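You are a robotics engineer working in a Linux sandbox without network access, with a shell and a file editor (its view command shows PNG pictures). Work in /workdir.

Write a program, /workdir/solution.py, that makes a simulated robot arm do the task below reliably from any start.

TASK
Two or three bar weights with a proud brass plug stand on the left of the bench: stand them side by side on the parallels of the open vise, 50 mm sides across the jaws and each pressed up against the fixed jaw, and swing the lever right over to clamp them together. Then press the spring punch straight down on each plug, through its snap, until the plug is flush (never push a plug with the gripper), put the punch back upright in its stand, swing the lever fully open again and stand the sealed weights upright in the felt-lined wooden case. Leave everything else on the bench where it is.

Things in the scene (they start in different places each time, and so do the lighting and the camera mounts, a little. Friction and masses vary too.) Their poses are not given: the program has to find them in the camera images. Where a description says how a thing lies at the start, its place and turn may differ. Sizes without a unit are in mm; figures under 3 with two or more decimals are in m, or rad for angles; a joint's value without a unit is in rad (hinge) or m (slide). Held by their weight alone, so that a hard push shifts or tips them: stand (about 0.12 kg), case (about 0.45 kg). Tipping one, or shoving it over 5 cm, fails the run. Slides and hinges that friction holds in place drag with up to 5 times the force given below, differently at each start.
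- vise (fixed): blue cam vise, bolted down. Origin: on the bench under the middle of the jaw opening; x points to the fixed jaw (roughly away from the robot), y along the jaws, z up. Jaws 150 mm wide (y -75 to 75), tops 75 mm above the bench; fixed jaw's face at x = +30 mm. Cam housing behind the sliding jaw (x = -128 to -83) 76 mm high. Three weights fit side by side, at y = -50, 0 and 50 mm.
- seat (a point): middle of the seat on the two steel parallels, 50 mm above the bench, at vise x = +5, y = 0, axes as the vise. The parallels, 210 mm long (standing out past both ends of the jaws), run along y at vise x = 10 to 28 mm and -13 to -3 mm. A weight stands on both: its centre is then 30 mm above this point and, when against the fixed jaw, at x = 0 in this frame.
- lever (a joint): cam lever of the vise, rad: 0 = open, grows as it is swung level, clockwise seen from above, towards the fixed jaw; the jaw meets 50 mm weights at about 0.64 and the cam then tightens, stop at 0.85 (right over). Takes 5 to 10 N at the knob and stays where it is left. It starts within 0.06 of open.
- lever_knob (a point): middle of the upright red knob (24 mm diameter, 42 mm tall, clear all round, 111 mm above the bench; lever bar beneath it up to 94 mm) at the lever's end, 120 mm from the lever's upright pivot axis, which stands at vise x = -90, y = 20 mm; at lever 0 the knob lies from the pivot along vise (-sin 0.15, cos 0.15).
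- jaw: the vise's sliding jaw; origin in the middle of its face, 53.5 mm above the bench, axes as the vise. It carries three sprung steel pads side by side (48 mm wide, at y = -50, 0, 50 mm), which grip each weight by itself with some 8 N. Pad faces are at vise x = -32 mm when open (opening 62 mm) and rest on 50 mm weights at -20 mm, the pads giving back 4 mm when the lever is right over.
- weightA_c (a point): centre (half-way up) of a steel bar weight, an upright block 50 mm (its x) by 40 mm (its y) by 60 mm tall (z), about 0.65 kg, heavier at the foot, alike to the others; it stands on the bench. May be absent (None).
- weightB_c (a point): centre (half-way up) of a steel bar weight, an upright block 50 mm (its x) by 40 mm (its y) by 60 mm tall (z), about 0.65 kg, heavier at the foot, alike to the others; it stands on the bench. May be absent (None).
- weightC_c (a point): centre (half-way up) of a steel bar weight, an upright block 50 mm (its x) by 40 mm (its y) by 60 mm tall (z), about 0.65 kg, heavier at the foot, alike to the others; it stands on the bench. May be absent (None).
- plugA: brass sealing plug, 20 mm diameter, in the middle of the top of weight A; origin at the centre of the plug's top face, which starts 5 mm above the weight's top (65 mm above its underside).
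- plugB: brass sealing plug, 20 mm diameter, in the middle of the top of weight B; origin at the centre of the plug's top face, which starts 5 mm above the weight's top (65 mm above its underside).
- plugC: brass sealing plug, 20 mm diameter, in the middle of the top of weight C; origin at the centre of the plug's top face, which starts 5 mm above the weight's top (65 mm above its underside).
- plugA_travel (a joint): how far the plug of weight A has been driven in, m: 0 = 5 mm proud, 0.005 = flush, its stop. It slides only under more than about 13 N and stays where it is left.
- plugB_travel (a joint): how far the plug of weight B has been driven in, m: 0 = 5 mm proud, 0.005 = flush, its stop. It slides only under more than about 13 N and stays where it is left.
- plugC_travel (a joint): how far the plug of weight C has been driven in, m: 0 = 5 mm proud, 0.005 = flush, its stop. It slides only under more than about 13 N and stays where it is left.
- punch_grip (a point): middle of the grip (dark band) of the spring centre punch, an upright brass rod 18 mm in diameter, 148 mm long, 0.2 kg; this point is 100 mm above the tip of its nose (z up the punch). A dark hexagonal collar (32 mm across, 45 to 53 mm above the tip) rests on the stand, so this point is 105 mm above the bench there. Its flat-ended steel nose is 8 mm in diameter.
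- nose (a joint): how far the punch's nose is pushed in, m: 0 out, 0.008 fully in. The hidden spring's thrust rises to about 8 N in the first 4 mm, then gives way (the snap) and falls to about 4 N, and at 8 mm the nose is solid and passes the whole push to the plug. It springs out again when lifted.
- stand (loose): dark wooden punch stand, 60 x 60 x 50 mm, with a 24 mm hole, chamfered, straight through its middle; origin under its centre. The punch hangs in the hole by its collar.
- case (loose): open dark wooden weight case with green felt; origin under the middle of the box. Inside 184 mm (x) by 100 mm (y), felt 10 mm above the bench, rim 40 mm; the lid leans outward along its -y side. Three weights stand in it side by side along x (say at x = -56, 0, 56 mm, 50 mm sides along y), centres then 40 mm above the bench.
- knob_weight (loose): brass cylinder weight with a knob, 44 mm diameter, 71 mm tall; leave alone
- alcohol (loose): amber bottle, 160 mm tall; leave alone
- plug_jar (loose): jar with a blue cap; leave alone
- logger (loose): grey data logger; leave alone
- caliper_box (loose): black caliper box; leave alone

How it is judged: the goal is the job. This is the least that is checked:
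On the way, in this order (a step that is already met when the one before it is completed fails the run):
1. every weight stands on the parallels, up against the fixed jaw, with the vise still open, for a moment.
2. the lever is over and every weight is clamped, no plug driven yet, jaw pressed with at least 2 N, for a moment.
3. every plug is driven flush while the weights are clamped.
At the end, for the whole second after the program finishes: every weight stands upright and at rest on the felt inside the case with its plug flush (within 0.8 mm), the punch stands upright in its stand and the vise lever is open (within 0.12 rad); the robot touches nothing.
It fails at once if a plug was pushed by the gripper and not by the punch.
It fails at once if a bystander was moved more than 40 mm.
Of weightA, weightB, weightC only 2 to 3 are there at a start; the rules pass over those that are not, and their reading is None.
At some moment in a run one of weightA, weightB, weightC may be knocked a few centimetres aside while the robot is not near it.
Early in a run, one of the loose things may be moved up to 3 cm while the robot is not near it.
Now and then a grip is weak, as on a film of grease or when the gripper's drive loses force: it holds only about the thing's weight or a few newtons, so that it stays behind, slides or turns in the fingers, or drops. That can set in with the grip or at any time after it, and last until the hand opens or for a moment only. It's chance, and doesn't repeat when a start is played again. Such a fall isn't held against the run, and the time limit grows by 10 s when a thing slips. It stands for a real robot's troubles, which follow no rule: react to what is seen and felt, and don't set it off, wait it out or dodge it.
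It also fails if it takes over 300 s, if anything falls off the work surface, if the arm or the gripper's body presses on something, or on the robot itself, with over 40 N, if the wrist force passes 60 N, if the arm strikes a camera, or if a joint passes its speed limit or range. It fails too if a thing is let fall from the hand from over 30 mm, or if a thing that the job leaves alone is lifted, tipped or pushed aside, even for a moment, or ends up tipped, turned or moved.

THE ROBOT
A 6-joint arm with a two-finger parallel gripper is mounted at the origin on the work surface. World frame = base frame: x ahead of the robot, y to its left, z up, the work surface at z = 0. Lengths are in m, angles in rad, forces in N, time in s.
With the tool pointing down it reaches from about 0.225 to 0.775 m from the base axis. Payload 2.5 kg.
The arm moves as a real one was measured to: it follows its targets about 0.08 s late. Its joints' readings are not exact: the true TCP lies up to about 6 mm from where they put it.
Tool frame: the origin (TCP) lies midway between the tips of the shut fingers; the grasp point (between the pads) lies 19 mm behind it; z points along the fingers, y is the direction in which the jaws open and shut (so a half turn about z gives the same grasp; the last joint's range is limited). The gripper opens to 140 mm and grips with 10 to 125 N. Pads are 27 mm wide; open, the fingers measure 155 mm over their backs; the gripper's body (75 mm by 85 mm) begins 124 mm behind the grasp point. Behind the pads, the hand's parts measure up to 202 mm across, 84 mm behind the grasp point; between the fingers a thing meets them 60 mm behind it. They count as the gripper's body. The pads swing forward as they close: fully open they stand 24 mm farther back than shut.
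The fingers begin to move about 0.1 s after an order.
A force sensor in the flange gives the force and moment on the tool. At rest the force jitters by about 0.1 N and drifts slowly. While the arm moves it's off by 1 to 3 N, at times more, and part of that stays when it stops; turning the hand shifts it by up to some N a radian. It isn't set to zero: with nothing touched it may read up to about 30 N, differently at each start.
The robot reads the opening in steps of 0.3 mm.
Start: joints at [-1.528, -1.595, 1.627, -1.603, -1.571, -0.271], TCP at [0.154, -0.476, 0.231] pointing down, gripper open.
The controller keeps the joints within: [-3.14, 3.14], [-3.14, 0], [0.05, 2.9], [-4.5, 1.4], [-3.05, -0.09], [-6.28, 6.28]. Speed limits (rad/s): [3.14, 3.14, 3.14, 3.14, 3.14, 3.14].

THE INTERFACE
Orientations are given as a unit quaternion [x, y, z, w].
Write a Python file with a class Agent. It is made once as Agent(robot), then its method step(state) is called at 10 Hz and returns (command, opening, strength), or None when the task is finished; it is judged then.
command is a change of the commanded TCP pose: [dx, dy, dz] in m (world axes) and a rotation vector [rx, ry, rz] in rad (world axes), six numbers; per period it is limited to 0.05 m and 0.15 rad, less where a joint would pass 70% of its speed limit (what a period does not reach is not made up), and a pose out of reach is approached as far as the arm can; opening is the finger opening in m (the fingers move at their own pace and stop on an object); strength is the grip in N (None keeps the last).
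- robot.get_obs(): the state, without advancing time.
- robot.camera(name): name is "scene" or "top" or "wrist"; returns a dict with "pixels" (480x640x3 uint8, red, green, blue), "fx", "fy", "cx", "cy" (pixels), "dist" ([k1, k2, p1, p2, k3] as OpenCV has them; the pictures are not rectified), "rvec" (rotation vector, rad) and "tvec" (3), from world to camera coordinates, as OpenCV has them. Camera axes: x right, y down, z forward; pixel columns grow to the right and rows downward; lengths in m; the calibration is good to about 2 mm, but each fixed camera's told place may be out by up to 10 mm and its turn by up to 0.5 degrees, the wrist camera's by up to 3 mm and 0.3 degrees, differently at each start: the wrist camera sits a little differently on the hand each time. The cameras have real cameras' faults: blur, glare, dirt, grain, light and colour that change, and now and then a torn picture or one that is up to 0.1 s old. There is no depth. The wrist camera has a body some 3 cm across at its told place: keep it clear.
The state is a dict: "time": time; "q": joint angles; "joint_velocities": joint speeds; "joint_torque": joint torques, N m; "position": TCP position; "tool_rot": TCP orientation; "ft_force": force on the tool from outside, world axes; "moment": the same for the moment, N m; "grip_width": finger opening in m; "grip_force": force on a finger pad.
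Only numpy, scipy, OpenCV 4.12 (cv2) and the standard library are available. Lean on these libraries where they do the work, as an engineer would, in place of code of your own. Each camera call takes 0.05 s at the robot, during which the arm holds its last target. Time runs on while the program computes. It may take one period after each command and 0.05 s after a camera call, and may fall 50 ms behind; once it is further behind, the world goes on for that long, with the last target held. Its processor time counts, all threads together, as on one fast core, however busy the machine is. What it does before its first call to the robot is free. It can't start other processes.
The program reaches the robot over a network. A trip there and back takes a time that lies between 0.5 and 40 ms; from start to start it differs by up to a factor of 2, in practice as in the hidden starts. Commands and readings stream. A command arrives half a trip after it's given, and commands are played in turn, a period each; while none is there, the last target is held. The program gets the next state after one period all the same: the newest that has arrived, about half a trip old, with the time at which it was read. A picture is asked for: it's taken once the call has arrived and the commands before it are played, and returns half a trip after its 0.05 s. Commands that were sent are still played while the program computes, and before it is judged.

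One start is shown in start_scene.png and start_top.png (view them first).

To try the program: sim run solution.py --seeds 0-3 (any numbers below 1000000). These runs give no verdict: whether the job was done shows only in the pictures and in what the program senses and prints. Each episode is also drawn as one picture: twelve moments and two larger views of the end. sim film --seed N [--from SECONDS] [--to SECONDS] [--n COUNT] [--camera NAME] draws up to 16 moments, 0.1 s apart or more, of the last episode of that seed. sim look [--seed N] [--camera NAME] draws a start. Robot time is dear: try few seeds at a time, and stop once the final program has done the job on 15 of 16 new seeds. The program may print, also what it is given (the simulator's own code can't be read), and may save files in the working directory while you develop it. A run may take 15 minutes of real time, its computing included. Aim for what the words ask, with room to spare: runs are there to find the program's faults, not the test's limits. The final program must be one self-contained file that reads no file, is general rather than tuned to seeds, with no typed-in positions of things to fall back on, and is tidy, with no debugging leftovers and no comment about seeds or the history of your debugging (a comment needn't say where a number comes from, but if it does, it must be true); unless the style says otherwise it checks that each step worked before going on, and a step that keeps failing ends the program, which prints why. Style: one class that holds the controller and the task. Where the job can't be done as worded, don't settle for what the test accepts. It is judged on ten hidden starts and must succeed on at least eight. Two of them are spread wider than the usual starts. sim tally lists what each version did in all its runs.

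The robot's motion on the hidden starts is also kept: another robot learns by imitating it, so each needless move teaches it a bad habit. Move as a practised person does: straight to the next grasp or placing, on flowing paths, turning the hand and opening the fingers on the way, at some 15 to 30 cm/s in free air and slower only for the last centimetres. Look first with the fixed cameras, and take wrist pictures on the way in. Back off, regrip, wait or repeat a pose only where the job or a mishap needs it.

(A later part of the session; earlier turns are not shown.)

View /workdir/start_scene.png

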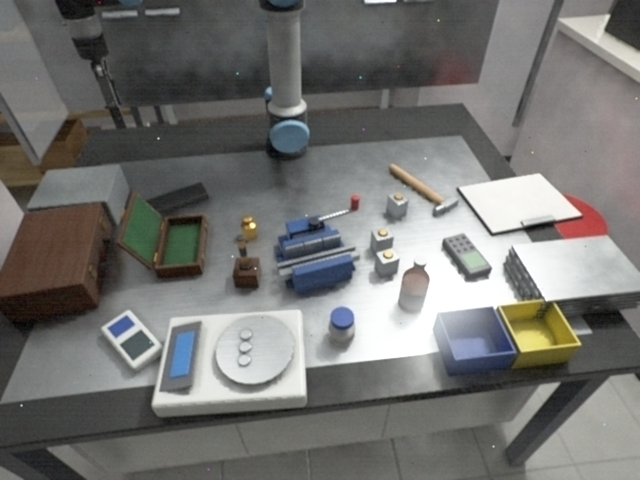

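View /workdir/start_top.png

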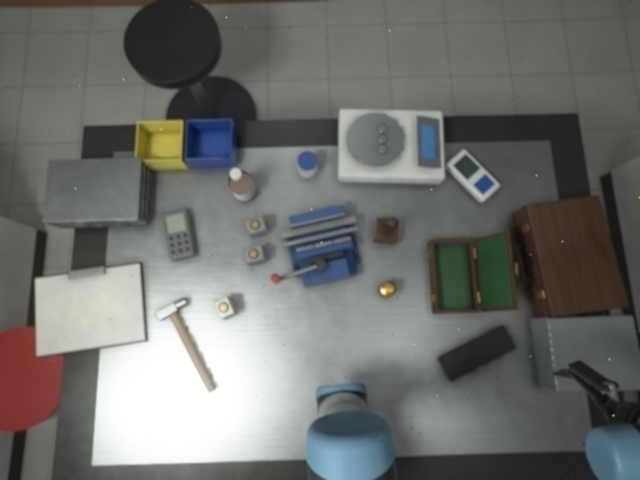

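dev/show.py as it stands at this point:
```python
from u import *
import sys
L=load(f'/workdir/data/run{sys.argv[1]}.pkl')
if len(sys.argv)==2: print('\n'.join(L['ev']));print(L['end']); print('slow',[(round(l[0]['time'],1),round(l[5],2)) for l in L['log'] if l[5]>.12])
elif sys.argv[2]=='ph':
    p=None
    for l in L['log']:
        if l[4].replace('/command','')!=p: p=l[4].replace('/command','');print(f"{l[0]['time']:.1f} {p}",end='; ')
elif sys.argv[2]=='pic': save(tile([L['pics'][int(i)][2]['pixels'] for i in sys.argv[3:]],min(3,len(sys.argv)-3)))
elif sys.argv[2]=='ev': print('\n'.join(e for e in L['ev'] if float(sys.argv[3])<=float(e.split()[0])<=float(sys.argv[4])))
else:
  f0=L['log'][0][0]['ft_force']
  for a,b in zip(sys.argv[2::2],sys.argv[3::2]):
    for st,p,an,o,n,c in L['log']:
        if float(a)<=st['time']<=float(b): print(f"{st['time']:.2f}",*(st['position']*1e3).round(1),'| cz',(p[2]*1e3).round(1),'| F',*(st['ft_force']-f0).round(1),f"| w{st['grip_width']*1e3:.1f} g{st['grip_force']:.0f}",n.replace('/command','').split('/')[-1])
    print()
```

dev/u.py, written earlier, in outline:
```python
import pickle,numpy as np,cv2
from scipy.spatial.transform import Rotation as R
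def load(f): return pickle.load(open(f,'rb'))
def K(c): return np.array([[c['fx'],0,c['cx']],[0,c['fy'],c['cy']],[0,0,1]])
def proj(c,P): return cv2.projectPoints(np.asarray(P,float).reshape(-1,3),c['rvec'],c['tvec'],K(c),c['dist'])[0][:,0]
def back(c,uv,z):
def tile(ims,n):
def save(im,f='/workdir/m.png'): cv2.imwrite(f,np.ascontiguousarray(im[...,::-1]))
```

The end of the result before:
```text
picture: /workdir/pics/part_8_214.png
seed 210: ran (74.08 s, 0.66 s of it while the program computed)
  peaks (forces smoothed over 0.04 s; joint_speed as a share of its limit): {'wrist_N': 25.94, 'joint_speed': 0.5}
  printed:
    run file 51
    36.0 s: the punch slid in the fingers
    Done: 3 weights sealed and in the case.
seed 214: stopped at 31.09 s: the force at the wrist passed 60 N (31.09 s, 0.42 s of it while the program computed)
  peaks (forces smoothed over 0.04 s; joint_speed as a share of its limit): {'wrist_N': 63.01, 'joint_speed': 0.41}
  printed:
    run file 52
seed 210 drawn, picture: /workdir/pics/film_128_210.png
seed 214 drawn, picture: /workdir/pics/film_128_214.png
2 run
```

```bash
cd /workdir/dev && python3 show.py 52 ev 20 32; python3 show.py 52 21.8 24.4 30 32; grep -h "stand" ../data/run*.txt | awk '{print}' | head -120
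```

View /workdir/pics/part_8_214.png

```text



29.9 fit 19 wrist stand 0.49 1.00 [ 0.4451 -0.1131  0.     -0.4042] [ 1.2 -5.   0.  46. ]
33.4 fit 21 wrist stand 0.48 0.98 [ 0.6453 -0.1652  0.      0.1144] [-0.2 -1.6  0.  11.5]
23.1 fit 15 wrist stand 0.57 1.00 [ 0.4137 -0.1473  0.      0.1087] [-2.4 -5.2  0.   5.8]
24.7 fit 15 wrist stand 0.52 1.00 [ 0.5581 -0.2265  0.     -0.1314] [-2.  -4.8  0.  23. ]
25.5 fit 17 wrist stand 0.40 1.00 [ 0.5626 -0.1804  0.      0.4661] [-1.2 -4.   0.  28.7]
22.6 fit 15 wrist stand 0.50 1.00 [ 0.4155 -0.1383  0.      0.3788] [-1.2 -3.   0.   5.8]
32.5 fit 18 wrist stand 0.40 1.00 [ 0.6214 -0.1333  0.      0.3229] [  0.   -2.    0.  -11.5]
29.9 fit 19 wrist stand 0.48 1.00 [ 0.4224 -0.156   0.      0.483 ] [-2.  -4.8  0.  -5.8]
22.5 fit 15 wrist stand 0.45 1.00 [ 0.6566 -0.1768  0.      0.431 ] [-0.6 -2.8  0.  58. ]
24.6 fit 18 wrist empty stand 0.62 0.73 [ 0.6564 -0.1765  0.      0.4148] [ -0.2   0.3   0.  -16.2]
32.9 fit 23 wrist empty stand 0.59 0.81 [ 0.657  -0.1768  0.      0.4179] [  0.4   0.    0.  -13.1]
31.9 fit 21 wrist stand 0.45 0.99 [ 0.6715 -0.0611  0.     -0.3614] [ 0.6 -0.2  0.  11.6]
29.2 fit 18 wrist stand 0.47 1.00 [ 0.5431 -0.0995  0.     -0.3639] [ 0.  -2.6  0.  34.8]
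40.7 fit 24 wrist empty stand 0.52 0.80 [ 0.5433 -0.0987  0.     -0.3683] [ 0.2  0.7  0.  -4.4]
29.2 fit 19 wrist stand 0.46 0.98 [ 0.6718 -0.0602  0.     -0.3672] [0.4 0.4 0.  5.8]
31.3 fit 22 wrist empty stand 0.57 0.78 [ 0.6716 -0.0599  0.     -0.3753] [-0.2  0.3  0.  -8.1]
42.1 fit 28 wrist empty stand 0.51 0.82 [ 0.6722 -0.0602  0.     -0.376 ] [ 0.4  0.   0.  -8.7]
28.8 fit 19 wrist stand 0.52 1.00 [ 0.3975 -0.1899  0.     -0.1859] [-2.4 -3.4  0.  -5.8]
63.9 fit 31 wrist stand 0.42 1.00 [ 0.3888 -0.1895  0.     -0.4836] [  -8.7    0.4    0.  -297.7]
88.1 fit 41 wrist stand 0.45 0.98 [ 0.3876 -0.1804  0.     -0.5352] [ -1.2   9.1   0.  -51.6]
99.8 fit 47 wrist empty stand 0.59 0.80 [ 0.3891 -0.18    0.     -0.5615] [  1.5   0.4   0.  -26.3]
28.4 fit 19 wrist stand 0.58 1.00 [ 0.6258 -0.1925  0.      0.5133] [-1.8 -0.4  0.  11.6]
73.0 fit 32 wrist stand 0.62 1.00 [ 0.6268 -0.1903  0.      0.4961] [  1.    2.2   0.  -17.2]
84.1 fit 38 wrist empty stand 0.71 0.78 [ 0.6266 -0.1903  0.      0.5049] [-0.2  0.   0.   8.8]
40.0 fit 20 wrist stand 0.37 0.97 [ 0.6628 -0.1294  0.      0.2162] [ 0.4 -5.4  0.  23.2]
54.0 fit 28 wrist empty stand 0.52 0.76 [ 0.6616 -0.1251  0.      0.2249] [-1.1  4.3  0.   8.8]
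29.0 fit 17 wrist stand 0.49 0.98 [ 0.5779 -0.1743  0.      0.0714] [-2.4 -0.8  0.  -5.8]
40.6 fit 24 wrist empty stand 0.57 0.78 [ 0.5782 -0.1741  0.      0.0758] [0.4 0.2 0.  4.4]
29.2 fit 19 wrist stand 0.50 1.00 [ 0.4686 -0.1701  0.     -0.4759] [ 0. -3.  0.  0.]
43.2 fit 27 wrist empty stand 0.56 0.82 [ 0.469  -0.1701  0.     -0.4759] [0.4 0.  0.  0. ]
21.9 fit 15 wrist stand 0.44 1.00 [ 0.5796 -0.1688  0.      0.0709] [  6.4 -43.9   0.  469.7]
37.2 fit 28 wrist empty stand 0.43 1.00 [ 0.58   -0.1698  0.      0.0852] [ 0.4 -1.   0.  14.2]
44.7 fit 31 wrist empty stand 0.16 0.21 [ 0.5833 -0.1735  0.      0.075 ] [  3.2  -3.7   0.  -10.2]
71.9 fit 32 wrist stand 0.44 0.97 [ 0.5785 -0.1712  0.      0.0909] [-1.6 -1.4  0.   5.7]
87.0 fit 45 wrist empty stand 0.44 1.00 [ 0.5801 -0.1706  0.      0.0862] [ 1.6  0.6  0.  -4.7]
128.5 fit 49 wrist stand 0.43 0.97 [ 0.5791 -0.1714  0.      0.069 ] [ -1.   -0.8   0.  -17.2]
143.6 fit 62 wrist empty stand 0.44 1.00 [ 0.5799 -0.1706  0.      0.088 ] [ 0.8  0.8  0.  19. ]
182.2 fit 66 wrist stand 0.43 0.97 [ 0.5803 -0.1694  0.      0.0708] [  0.4   1.2   0.  -17.2]
197.3 fit 79 wrist empty stand 0.44 1.00 [ 0.5803 -0.17    0.      0.0897] [ 0.  -0.6  0.  19. ]
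229.5 fit 91 wrist empty stand 0.44 1.00 [ 0.5803 -0.17    0.      0.0897] [0. 0. 0. 0.]
30.4 fit 21 wrist stand 0.48 0.98 [ 0.6449 -0.1425  0.      0.2843] [ -0.4  -0.4   0.  -11.6]
41.8 fit 27 wrist empty stand 0.57 0.78 [ 0.6449 -0.1423  0.      0.2755] [ 0.   0.2  0.  -8.8]
44.1 fit 28 wrist stand 0.56 1.00 [ 0.413  -0.2004  0.      0.3408] [ 0.4 -4.   0.  57.8]
56.6 fit 34 wrist empty stand 0.70 0.80 [ 0.413  -0.2     0.      0.3234] [  0.    0.4   0.  -17.4]
28.8 fit 20 wrist stand 0.52 1.00 [ 0.571  -0.1731  0.     -0.2373] [-0.6 -4.8  0.  -5.8]
40.3 fit 26 wrist empty stand 0.61 0.82 [ 0.5713 -0.1732  0.     -0.2417] [ 0.4 -0.2  0.  -4.4]
22.0 fit 15 wrist stand 0.47 1.00 [ 0.5799 -0.1693  0.      0.1057] [  6.4 -43.9   0.  504.5]
29.3 fit 19 wrist empty stand 0.49 0.78 [ 0.5781 -0.1703  0.      0.097 ] [-1.9 -0.9  0.  -8.8]
38.5 fit 23 wrist empty stand 0.64 1.00 [ 0.5813 -0.1697  0.      0.0898] [  1.4  -0.3   0.  -16. ]
49.7 fit 29 wrist stand 0.41 0.98 [ 0.5801 -0.1717  0.      0.0898] [-1.2 -2.   0.   0. ]
58.5 fit 34 wrist empty stand 0.48 0.77 [ 0.5784 -0.1706  0.      0.0898] [-1.7  1.1  0.   0. ]
32.6 fit 21 wrist stand 0.53 0.98 [ 0.4905 -0.1004  0.      0.1705] [ 1.2 -3.8  0.  29. ]
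44.3 fit 27 wrist empty stand 0.63 0.80 [ 0.4907 -0.1004  0.      0.1661] [ 0.2  0.   0.  -4.4]
29.0 fit 19 wrist stand 0.49 1.00 [ 0.4352 -0.1725  0.      0.4328] [ -2.   -2.2   0.  -17.4]
45.7 fit 27 wrist empty stand 0.55 0.78 [ 0.4347 -0.1719  0.      0.4372] [-0.6  0.6  0.   4.4]
21.0 fit 15 wrist stand 0.43 1.00 [ 0.5565 -0.221   0.      0.4406] [-1.4 -6.4  0.  29. ]
30.4 fit 20 wrist empty stand 0.48 0.75 [ 0.5535 -0.2125  0.      0.4231] [ -3.    8.5   0.  -17.5]
```

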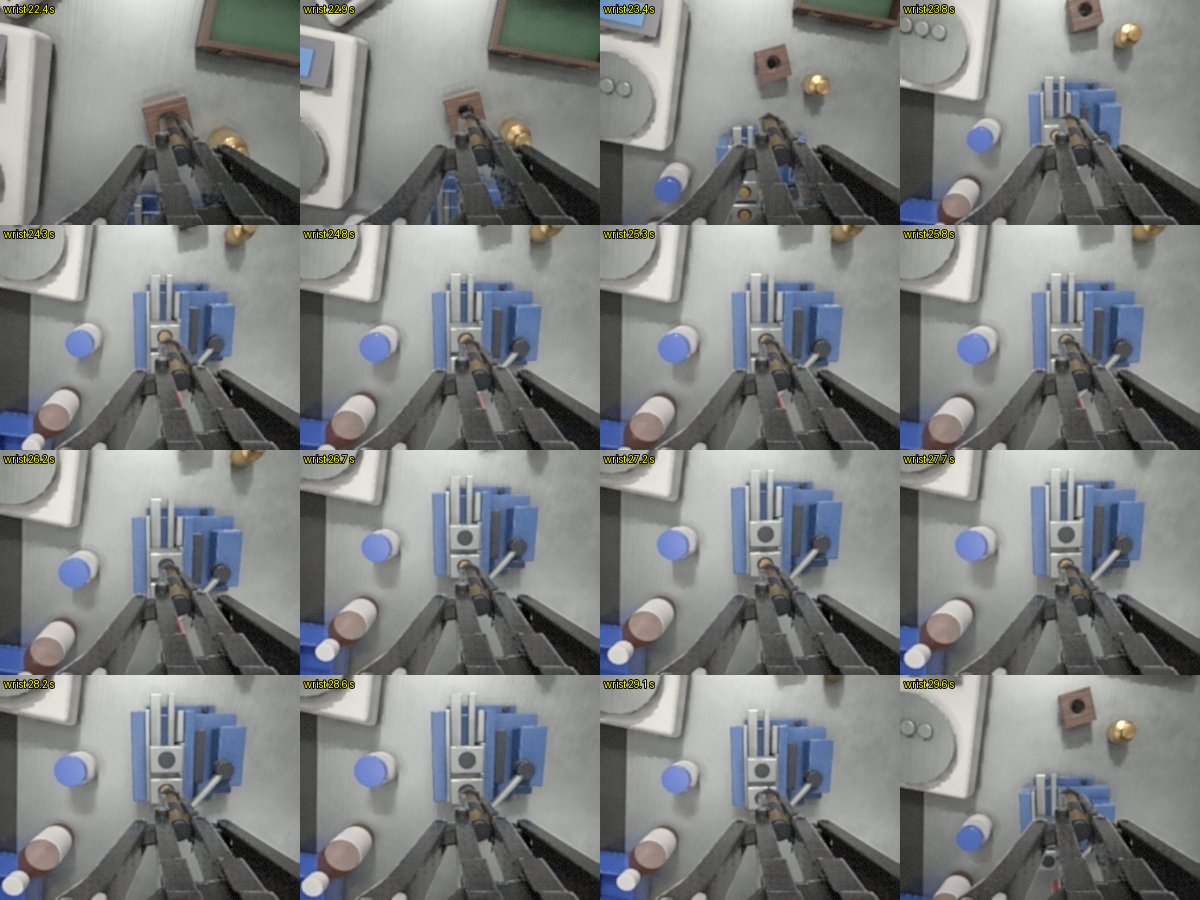

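```bash
cd /workdir/dev && tail -25 ../data/run52.txt; cat lag.py; ls ../data/*.pkl -la | awk '{print $5,$9}' | tail -70 | grep run
```

```text
10.2 fit 9 wrist knob 0.22 0.41 [0.4592 0.1442 0.     0.    ] [-2.9  2.3  0.   0. ]
10.2 fit 9 wrist knob 0.22 1.00 [0.5305 0.1297 0.     0.    ] [ 5.5 -5.   0.   0. ]
10.2 fit 9 wrist knob 0.26 0.75 [0.5322 0.1186 0.     0.    ] [-7.2 -9.1  0.   0. ]
10.2 grasp [-2.0407  0.    ] 0.074 room 0.1141 cost -1.5
11.5 fit 10 wrist plug 0.80 0.84 [0.5422 0.2741 0.0002 0.    ] [-0.2  0.   0.   0. ]
12.5 row 11 1 -2:0.60 37:0.20 73:0.07 -42:0.02 moved [0, 0]
13.0 fit 12 wrist vise 0.40 0.92 [0.5739 0.0172 0.     0.1779] [ 1.6 -1.1  0.  13.3]
13.0 row 12 1 1:0.72 75:0.26 -40:0.15 39:0.13 moved [0, 0]
13.0 fit 12 wrist plug 0.79 0.81 [0.5637 0.0711 0.1226 0.    ] [0.1 0.  0.  0. ]
13.0 fit 12 wrist plug 0.70 0.94 [0.5619 0.0733 0.1126 0.    ] [-1.7  2.2  0.   0. ]
13.0 fit 12 wrist plug 0.66 1.00 [0.5574 0.0773 0.1026 0.    ] [-6.2  6.2  0.   0. ]
13.0 doubt 3.2
15.4 row 13 2 2:0.70 48:0.69 -40:0.18 84:0.09 moved [0, 0]
15.4 fit 13 wrist vise 0.39 0.94 [0.5735 0.018  0.     0.1695] [1.  1.  0.  4.9]
15.4 fit 13 wrist weight 0.66 1.00 [0.5775 0.0194 0.05   0.1692] [0.3 0.3 0.  4.6]
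15.4 fit 13 wrist weight 0.65 0.92 [0.5696 0.067  0.05   0.1693] [ 0.5 -0.2  0.   4.7]
16.0 fit 14 wrist knob 0.50 1.00 [0.4475 0.1387 0.     0.    ] [0.  1.3 0.  0. ]
21.0 fit 15 wrist stand 0.43 1.00 [ 0.5565 -0.221   0.      0.4406] [-1.4 -6.4  0.  29. ]
22.9 pslide 17 0.0 0.99896437 0.99896437 0
24.2 pslide 18 0.0 0.9934603 0.9950397 1
24.2 row 18 2 2:0.55 -40:0.20 -77:0.12 40:0.08 moved [0, 0]
26.9 pslide 19 0.0 0.9965538 0.9965538 0
26.9 row 19 2 2:0.62 49:0.44 -57:0.16 -100:0.04 moved [0, 0]
30.4 pslide 20 0.0 0.9979512 0.9979512 0
30.4 fit 20 wrist empty stand 0.48 0.75 [ 0.5535 -0.2125  0.      0.4231] [ -3.    8.5   0.  -17.5]
from u import *
exec(open('../solution.py').read())
class Rb:
    def camera(s,n): return s.c
for k in (11,12,13,14,15,16,17,19):
  L=load(f'../data/run{k}.pkl');r=Rb();a=Agent(r);T=np.array([l[0]['time'] for l in L['log']]);P=np.array([np.r_[l[1],l[2]] for l in L['log']]);V=L['end']['vise'];a.mount_error=L['end']['me'];out=[]
  for lag in (0,.007,.014,.021,.028):
    E=[]
    for t,n,c,st,me in L['pics']:
      if n!='wrist': continue
      i=np.searchsorted(T,t-1e-6);r.c=c;a.state=st;v=a.look('wrist')
      if np.linalg.norm(v.tcp[:2]-V[:2])>.13: continue
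      vel=(P[i-2]-P[i-3])/.1;M=(a.attitude(P[i-2,3:]-lag*vel[3:])*a.attitude(P[i-2,3:]).inv()).as_matrix()
      v.eye=v.tcp-lag*vel[:3]+M@(v.eye-v.tcp);v.rot=v.rot@M.T
      f=a.fit([v],'vise',V,.008,.04)
      if f.score>.25: E.append(f.pose-V)
    out.append((np.std(E,0)[[0,1,3]]*1e3).round(1))
  print(k,len(E),*out)
24158507 ../data/run3.pkl
37363595 ../data/run30.pkl
40136594 ../data/run31.pkl
33543821 ../data/run32.pkl
59579291 ../data/run33.pkl
55131170 ../data/run34.pkl
49475620 ../data/run35.pkl
35463966 ../data/run36.pkl
41022248 ../data/run37.pkl
58904213 ../data/run38.pkl
50458382 ../data/run39.pkl
24163973 ../data/run4.pkl
41110238 ../data/run40.pkl
30677328 ../data/run41.pkl
34529116 ../data/run42.pkl
40117889 ../data/run43.pkl
0 ../data/run44.pkl
15751664 ../data/run45.pkl
41966474 ../data/run46.pkl
48550201 ../data/run47.pkl
39189695 ../data/run48.pkl
43861762 ../data/run49.pkl
29836387 ../data/run5.pkl
41056845 ../data/run50.pkl
40132553 ../data/run51.pkl
5534550 ../data/run52.pkl
29848662 ../data/run6.pkl
37341948 ../data/run7.pkl
40171995 ../data/run8.pkl
13883684 ../data/run9.pkl
```

```bash
cd /workdir && sim run dev/logged.py --seeds 210; cat > dev/rest.py <<'E'
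from u import *
import os
exec(open('../solution.py').read())
class Rb:
    def camera(s,n): return s.c
for k in range(24,52):
  f=f'../data/run{k}.pkl'
  if not os.path.getsize(f): continue
  L=load(f);r=Rb();a=Agent(r)
  for e in L['ev']:
    w=e.split()
    if w[1]=='fit' and w[4]=='stand' and int(w[2])+2<len(L['pics']):
      i=int(w[2])+1;o=[]
      for j in (i,i+1):
        t,n,c,st,me=L['pics'][j];r.c=c;a.state=st;a.mount_error=me;a.holding=SimpleNamespace(name='punch')
        if n!='wrist':continue
        v=a.look('wrist');p=np.array(e[e.index('[')+1:e.index(']')].split(),float)
        g=a.fit([v],'empty stand',p,.012,.1);o+=[f'{g.score:.2f} {g.share:.2f}',((g.pose-p)*1e3).round(1)]
      print(k,*o)
E
cd dev; python3 rest.py
```

```text
seed 210: ran (71.4 s, 0.68 s of it while the program computed)
  peaks (forces smoothed over 0.04 s; joint_speed as a share of its limit): {'wrist_N': 27.48, 'joint_speed': 0.5}
  printed:
    run file 53
    19.7 s: the weight slipped out of the fingers
    Done: 3 weights sealed and in the case.
seed 210 drawn, picture: /workdir/pics/film_129_210.png
1 run
24 0.42 0.68 [-0.3 -0.4  0.  -7. ] 0.47 0.76 [ 0.  -0.3  0.  -7.7]
25 0.54 0.64 [-1.2  0.7  0.   0. ] 0.60 0.71 [-0.8  0.6  0.   0. ]
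26 0.68 0.66 [-1.   0.6  0.   3.5] 0.71 0.70 [-0.8  0.5  0.   7.7]
27 0.51 0.64 [-1.   0.4  0.  20.9] 0.58 0.71 [-0.7  0.2  0.  11.5]
28 0.45 0.67 [-1.2 -0.3  0.  31.4] 0.50 0.72 [-1.   0.5  0.  23.2]
29 0.56 0.68 [-0.9  0.6  0.   7. ] 0.58 0.72 [-0.5  0.5  0.  -7.7]
30 0.44 0.70 [-0.3  0.6  0.  20.9] 0.44 0.73 [-0.2  0.3  0.  22.4]
31 0.49 0.70 [-0.3  0.7  0.  20.9] 0.52 0.73 [-0.2  0.3  0.  19.2]
32 0.58 0.67 [ -0.7   0.6   0.  -31.4] 0.61 0.71 [ -0.5   0.5   0.  -15.5]
33 0.55 0.67 [ -0.6   0.9   0.  -17.4] 0.58 0.76 [ -0.2   1.    0.  -11.6]
35 0.46 0.68 [-0.7  0.3  0.  -7. ] 0.51 0.74 [ -0.2   0.8   0.  -11.5]
37 0.57 0.68 [ -0.7   0.3   0.  -10.5] 0.56 0.75 [ -0.2   0.3   0.  -15.4]
38 0.55 0.66 [ -0.3   0.1   0.  -17.4] 0.60 0.73 [-0.8  0.5  0.   0. ]
38
38 0.58 0.73 [  0.7   0.6   0.  -34.9] 0.59 0.78 [  1.    0.5   0.  -30.8]
39 0.78 0.70 [  0.    0.3   0.  -10.5] 0.76 0.76 [ 0.2  0.2  0.  -7.7]
39 0.77 0.71 [-0.4  0.4  0.   7. ] 0.77 0.76 [-0.2  0.3  0.  11.6]
40 0.63 0.63 [-2.1  4.   0.  14. ] 0.61 0.67 [-1.8  4.3  0.   7.6]
42 0.56 0.66 [-0.3  0.4  0.  -3.5] 0.62 0.70 [-0.2  0.3  0.   0. ]
43 0.57 0.72 [-0.3  0.6  0.   0. ] 0.56 0.78 [ 0.   0.7  0.  -3.9]
46 0.55 0.66 [-0.3  0.3  0.  -7. ] 0.58 0.70 [-0.3  0.   0.   0. ]
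47 0.69 0.68 [ -1.    0.6   0.  -17.4] 0.70 0.72 [ -0.7   0.7   0.  -15.4]
48 0.57 0.67 [-0.4  0.3  0.   3.5] 0.61 0.76 [ 0.   0.2  0.  -3.8]
49 0.50 0.66 [ -2.5  -0.9   0.  -10.5] 0.50 0.70 [ -1.8  -0.8   0.  -30.8]
49 0.49 0.66 [-2.4  1.3  0.   7. ] 0.51 0.70 [ -1.5   1.5   0.  -15.4]
50 0.59 0.66 [-0.4  0.6  0.  13.9] 0.63 0.70 [-0.3  0.2  0.   7.8]
51 0.48 0.66 [-1.3  1.2  0.  10.5] 0.50 0.71 [-1.1  0.5  0.   3.8]
```

```bash
cd /workdir/data && grep " row " run*.txt | wc -l; grep " row " run*.txt | grep -v "moved \[0, 0\]" | grep -v "moved \[0, 0, 0\]"; echo; grep -h "wrist vise" run*.txt | sed 's/.*\] \[//' | awk '{printf "%s ", $2}'; echo; cat ../dev/plan.json; cat ../dev/audit.py; cd ..; sim help 2>&1 | head -20
```

```text
326
run25.txt:26.9 row 19 3 56:0.67 -4:0.63 -47:0.58 -104:0.35 moved [6, 0, 6]
run25.txt:36.3 row 24 3 -54:0.67 -98:0.18 -15:0.09 21:0.01 moved [7, 0, 0]
run25.txt:41.5 row 26 3 -4:0.72 -54:0.63 50:0.56 -90:0.16 moved [0, 0, 6]
run30.txt:26.6 row 16 3 55:0.62 -47:0.51 -1:0.51 92:0.08 moved [0, 0, 5]
run30.txt:58.3 row 30 2 -2:0.66 49:0.49 -45:0.15 -84:0.08 moved [0, 0, 6]
run31.txt:33.2 row 22 3 -55:0.68 -98:0.21 -14:0.17 22:0.01 moved [8, 0, 0]
run31.txt:35.8 row 23 3 -55:0.67 -13:0.65 -91:0.16 27:0.11 moved [0, 14, 0]
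run33.txt:15.2 row 11 1 -56:0.62 -13:0.22 52:0.16 89:0.13 moved [0, 6, 0]
run35.txt:79.8 row 43 2 5:0.68 48:0.57 -38:0.16 -83:0.13 moved [0, 5, 0]
run37.txt:15.0 row 11 1 -56:0.60 -13:0.22 51:0.16 90:0.14 moved [0, 6, 0]
run41.txt:16.5 row 13 1 74:0.33 10:0.13 -101:0.07 -37:0.06 moved [0, 124]
run44.txt:16.4 row 13 2 6:0.75 -46:0.74 44:0.15 -82:0.12 moved [0, 6]
run50.txt:66.4 row 36 1 12:0.51 48:0.17 -24:0.15 88:0.10 moved [0, 0, 38]

-3.6 -1.4 1.6 0.5 -14.5 -1.8 4.2 -0.4 -10. 0.4 0. -10.1 -0.5 1.5 -5.3 -0.5 1.4 -3. 0.2 1. -3.4 -0.2 0.8 2.1 -2.3 -2.1 -0.7 0.7 -6. 0.2 0.7 -3.8 0.7 0.9 -0.2 -4.6 0.2 0.5 0.4 0.5 -4.9 -2. 2.5 0.5 -3.4 0.4 0. 0. 5.5 0.4 0.2 0.2 -2.3 -1.3 0.7 1.4 -3.9 0.4 0. 0.9 -3.6 -0.5 0.9 2.7 -2.5 0.2 0.2 -6.2 0.5 0.2 0.9 -4. -0.7 4.9 -0.4 -0.2 -3. 0.5 0.5 0.9 -2.1 4.2 1.6 0.5 -2.5 3.1 -0.9 -4.9 -0.2 -0.9 0.9 -4.5 -0.2 0. -0.9 2.9 -4.3 -2.4 0.7 1. -4.4 1.1 0.4 0.2 -1.3 -1.1 1. -4.4 1.1 0.4 0.5 
[["punch",1,0.015],["punch",1,0.05],["weight",1,0.12],["weight",4,0.25]]
from u import *
import sys,itertools
ims=[]
for k in range(int(sys.argv[1]),int(sys.argv[2])+1):
    L=load(f'../data/run{k}.pkl');G=L['log'];V=L['end']['vise'];M=R.from_euler('z',-V[3]);seat=[];press=[];lev=[]
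    for n,g in itertools.groupby(range(len(G)),lambda i:G[i][4].replace('/command','')):
        g=list(g);S=[G[i][0] for i in range(g[0],min(g[-1]+3,len(G)))]
        if n.endswith('load_weight/let_go/release'): seat.append(round(float(M.apply(S[0]['position']-V[:3])[0])*1e3,1))
        if n.endswith('press'):
            z=np.array([s['position'][2] for s in S])*1e3;f=np.array([s['ft_force'][2] for s in S]);f-=f[0];press.append(f"{z[(f>11.5).argmax()]-z.min():.1f}/{np.median(f[f>11.5]):.0f}/{f.max():.0f}")
        if n.endswith('swing_lever'): d=np.linalg.norm(S[0]['position']-S[-2]['position']);lev.append(round(2*float(np.arcsin(d/.24)),3))
    j=max(G,key=lambda l:abs(l[0]['joint_velocities']).max())
    print(k,'seat x',*seat,'| press',*press,'| lever',*lev,'| jv',round(j[0]['time'],1),abs(j[0]['joint_velocities']).argmax(),abs(j[0]['joint_velocities']).max().round(2),'| slow',*[f"{l[0]['time']:.0f}:{l[5]:.2f}" for l in G[1:] if l[5]>.2])
    if L['final']:
        c=L['final'][0];P=proj(c,np.r_[(L['end']['stand'][:2]+V[:2])/2,.05])[0];ims+=[cv2.resize(cv2.getRectSubPix(c['pixels'],(240,120),tuple(P)),(480,240)),cv2.resize(L['final'][2]['pixels'][:360,140:560],(280,240))]
save(tile(ims,4))
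usage: sim [-h] {run,look,film,tally} ...
sim: error: argument op: invalid choice: 'help' (choose from 'run', 'look', 'film', 'tally')
```

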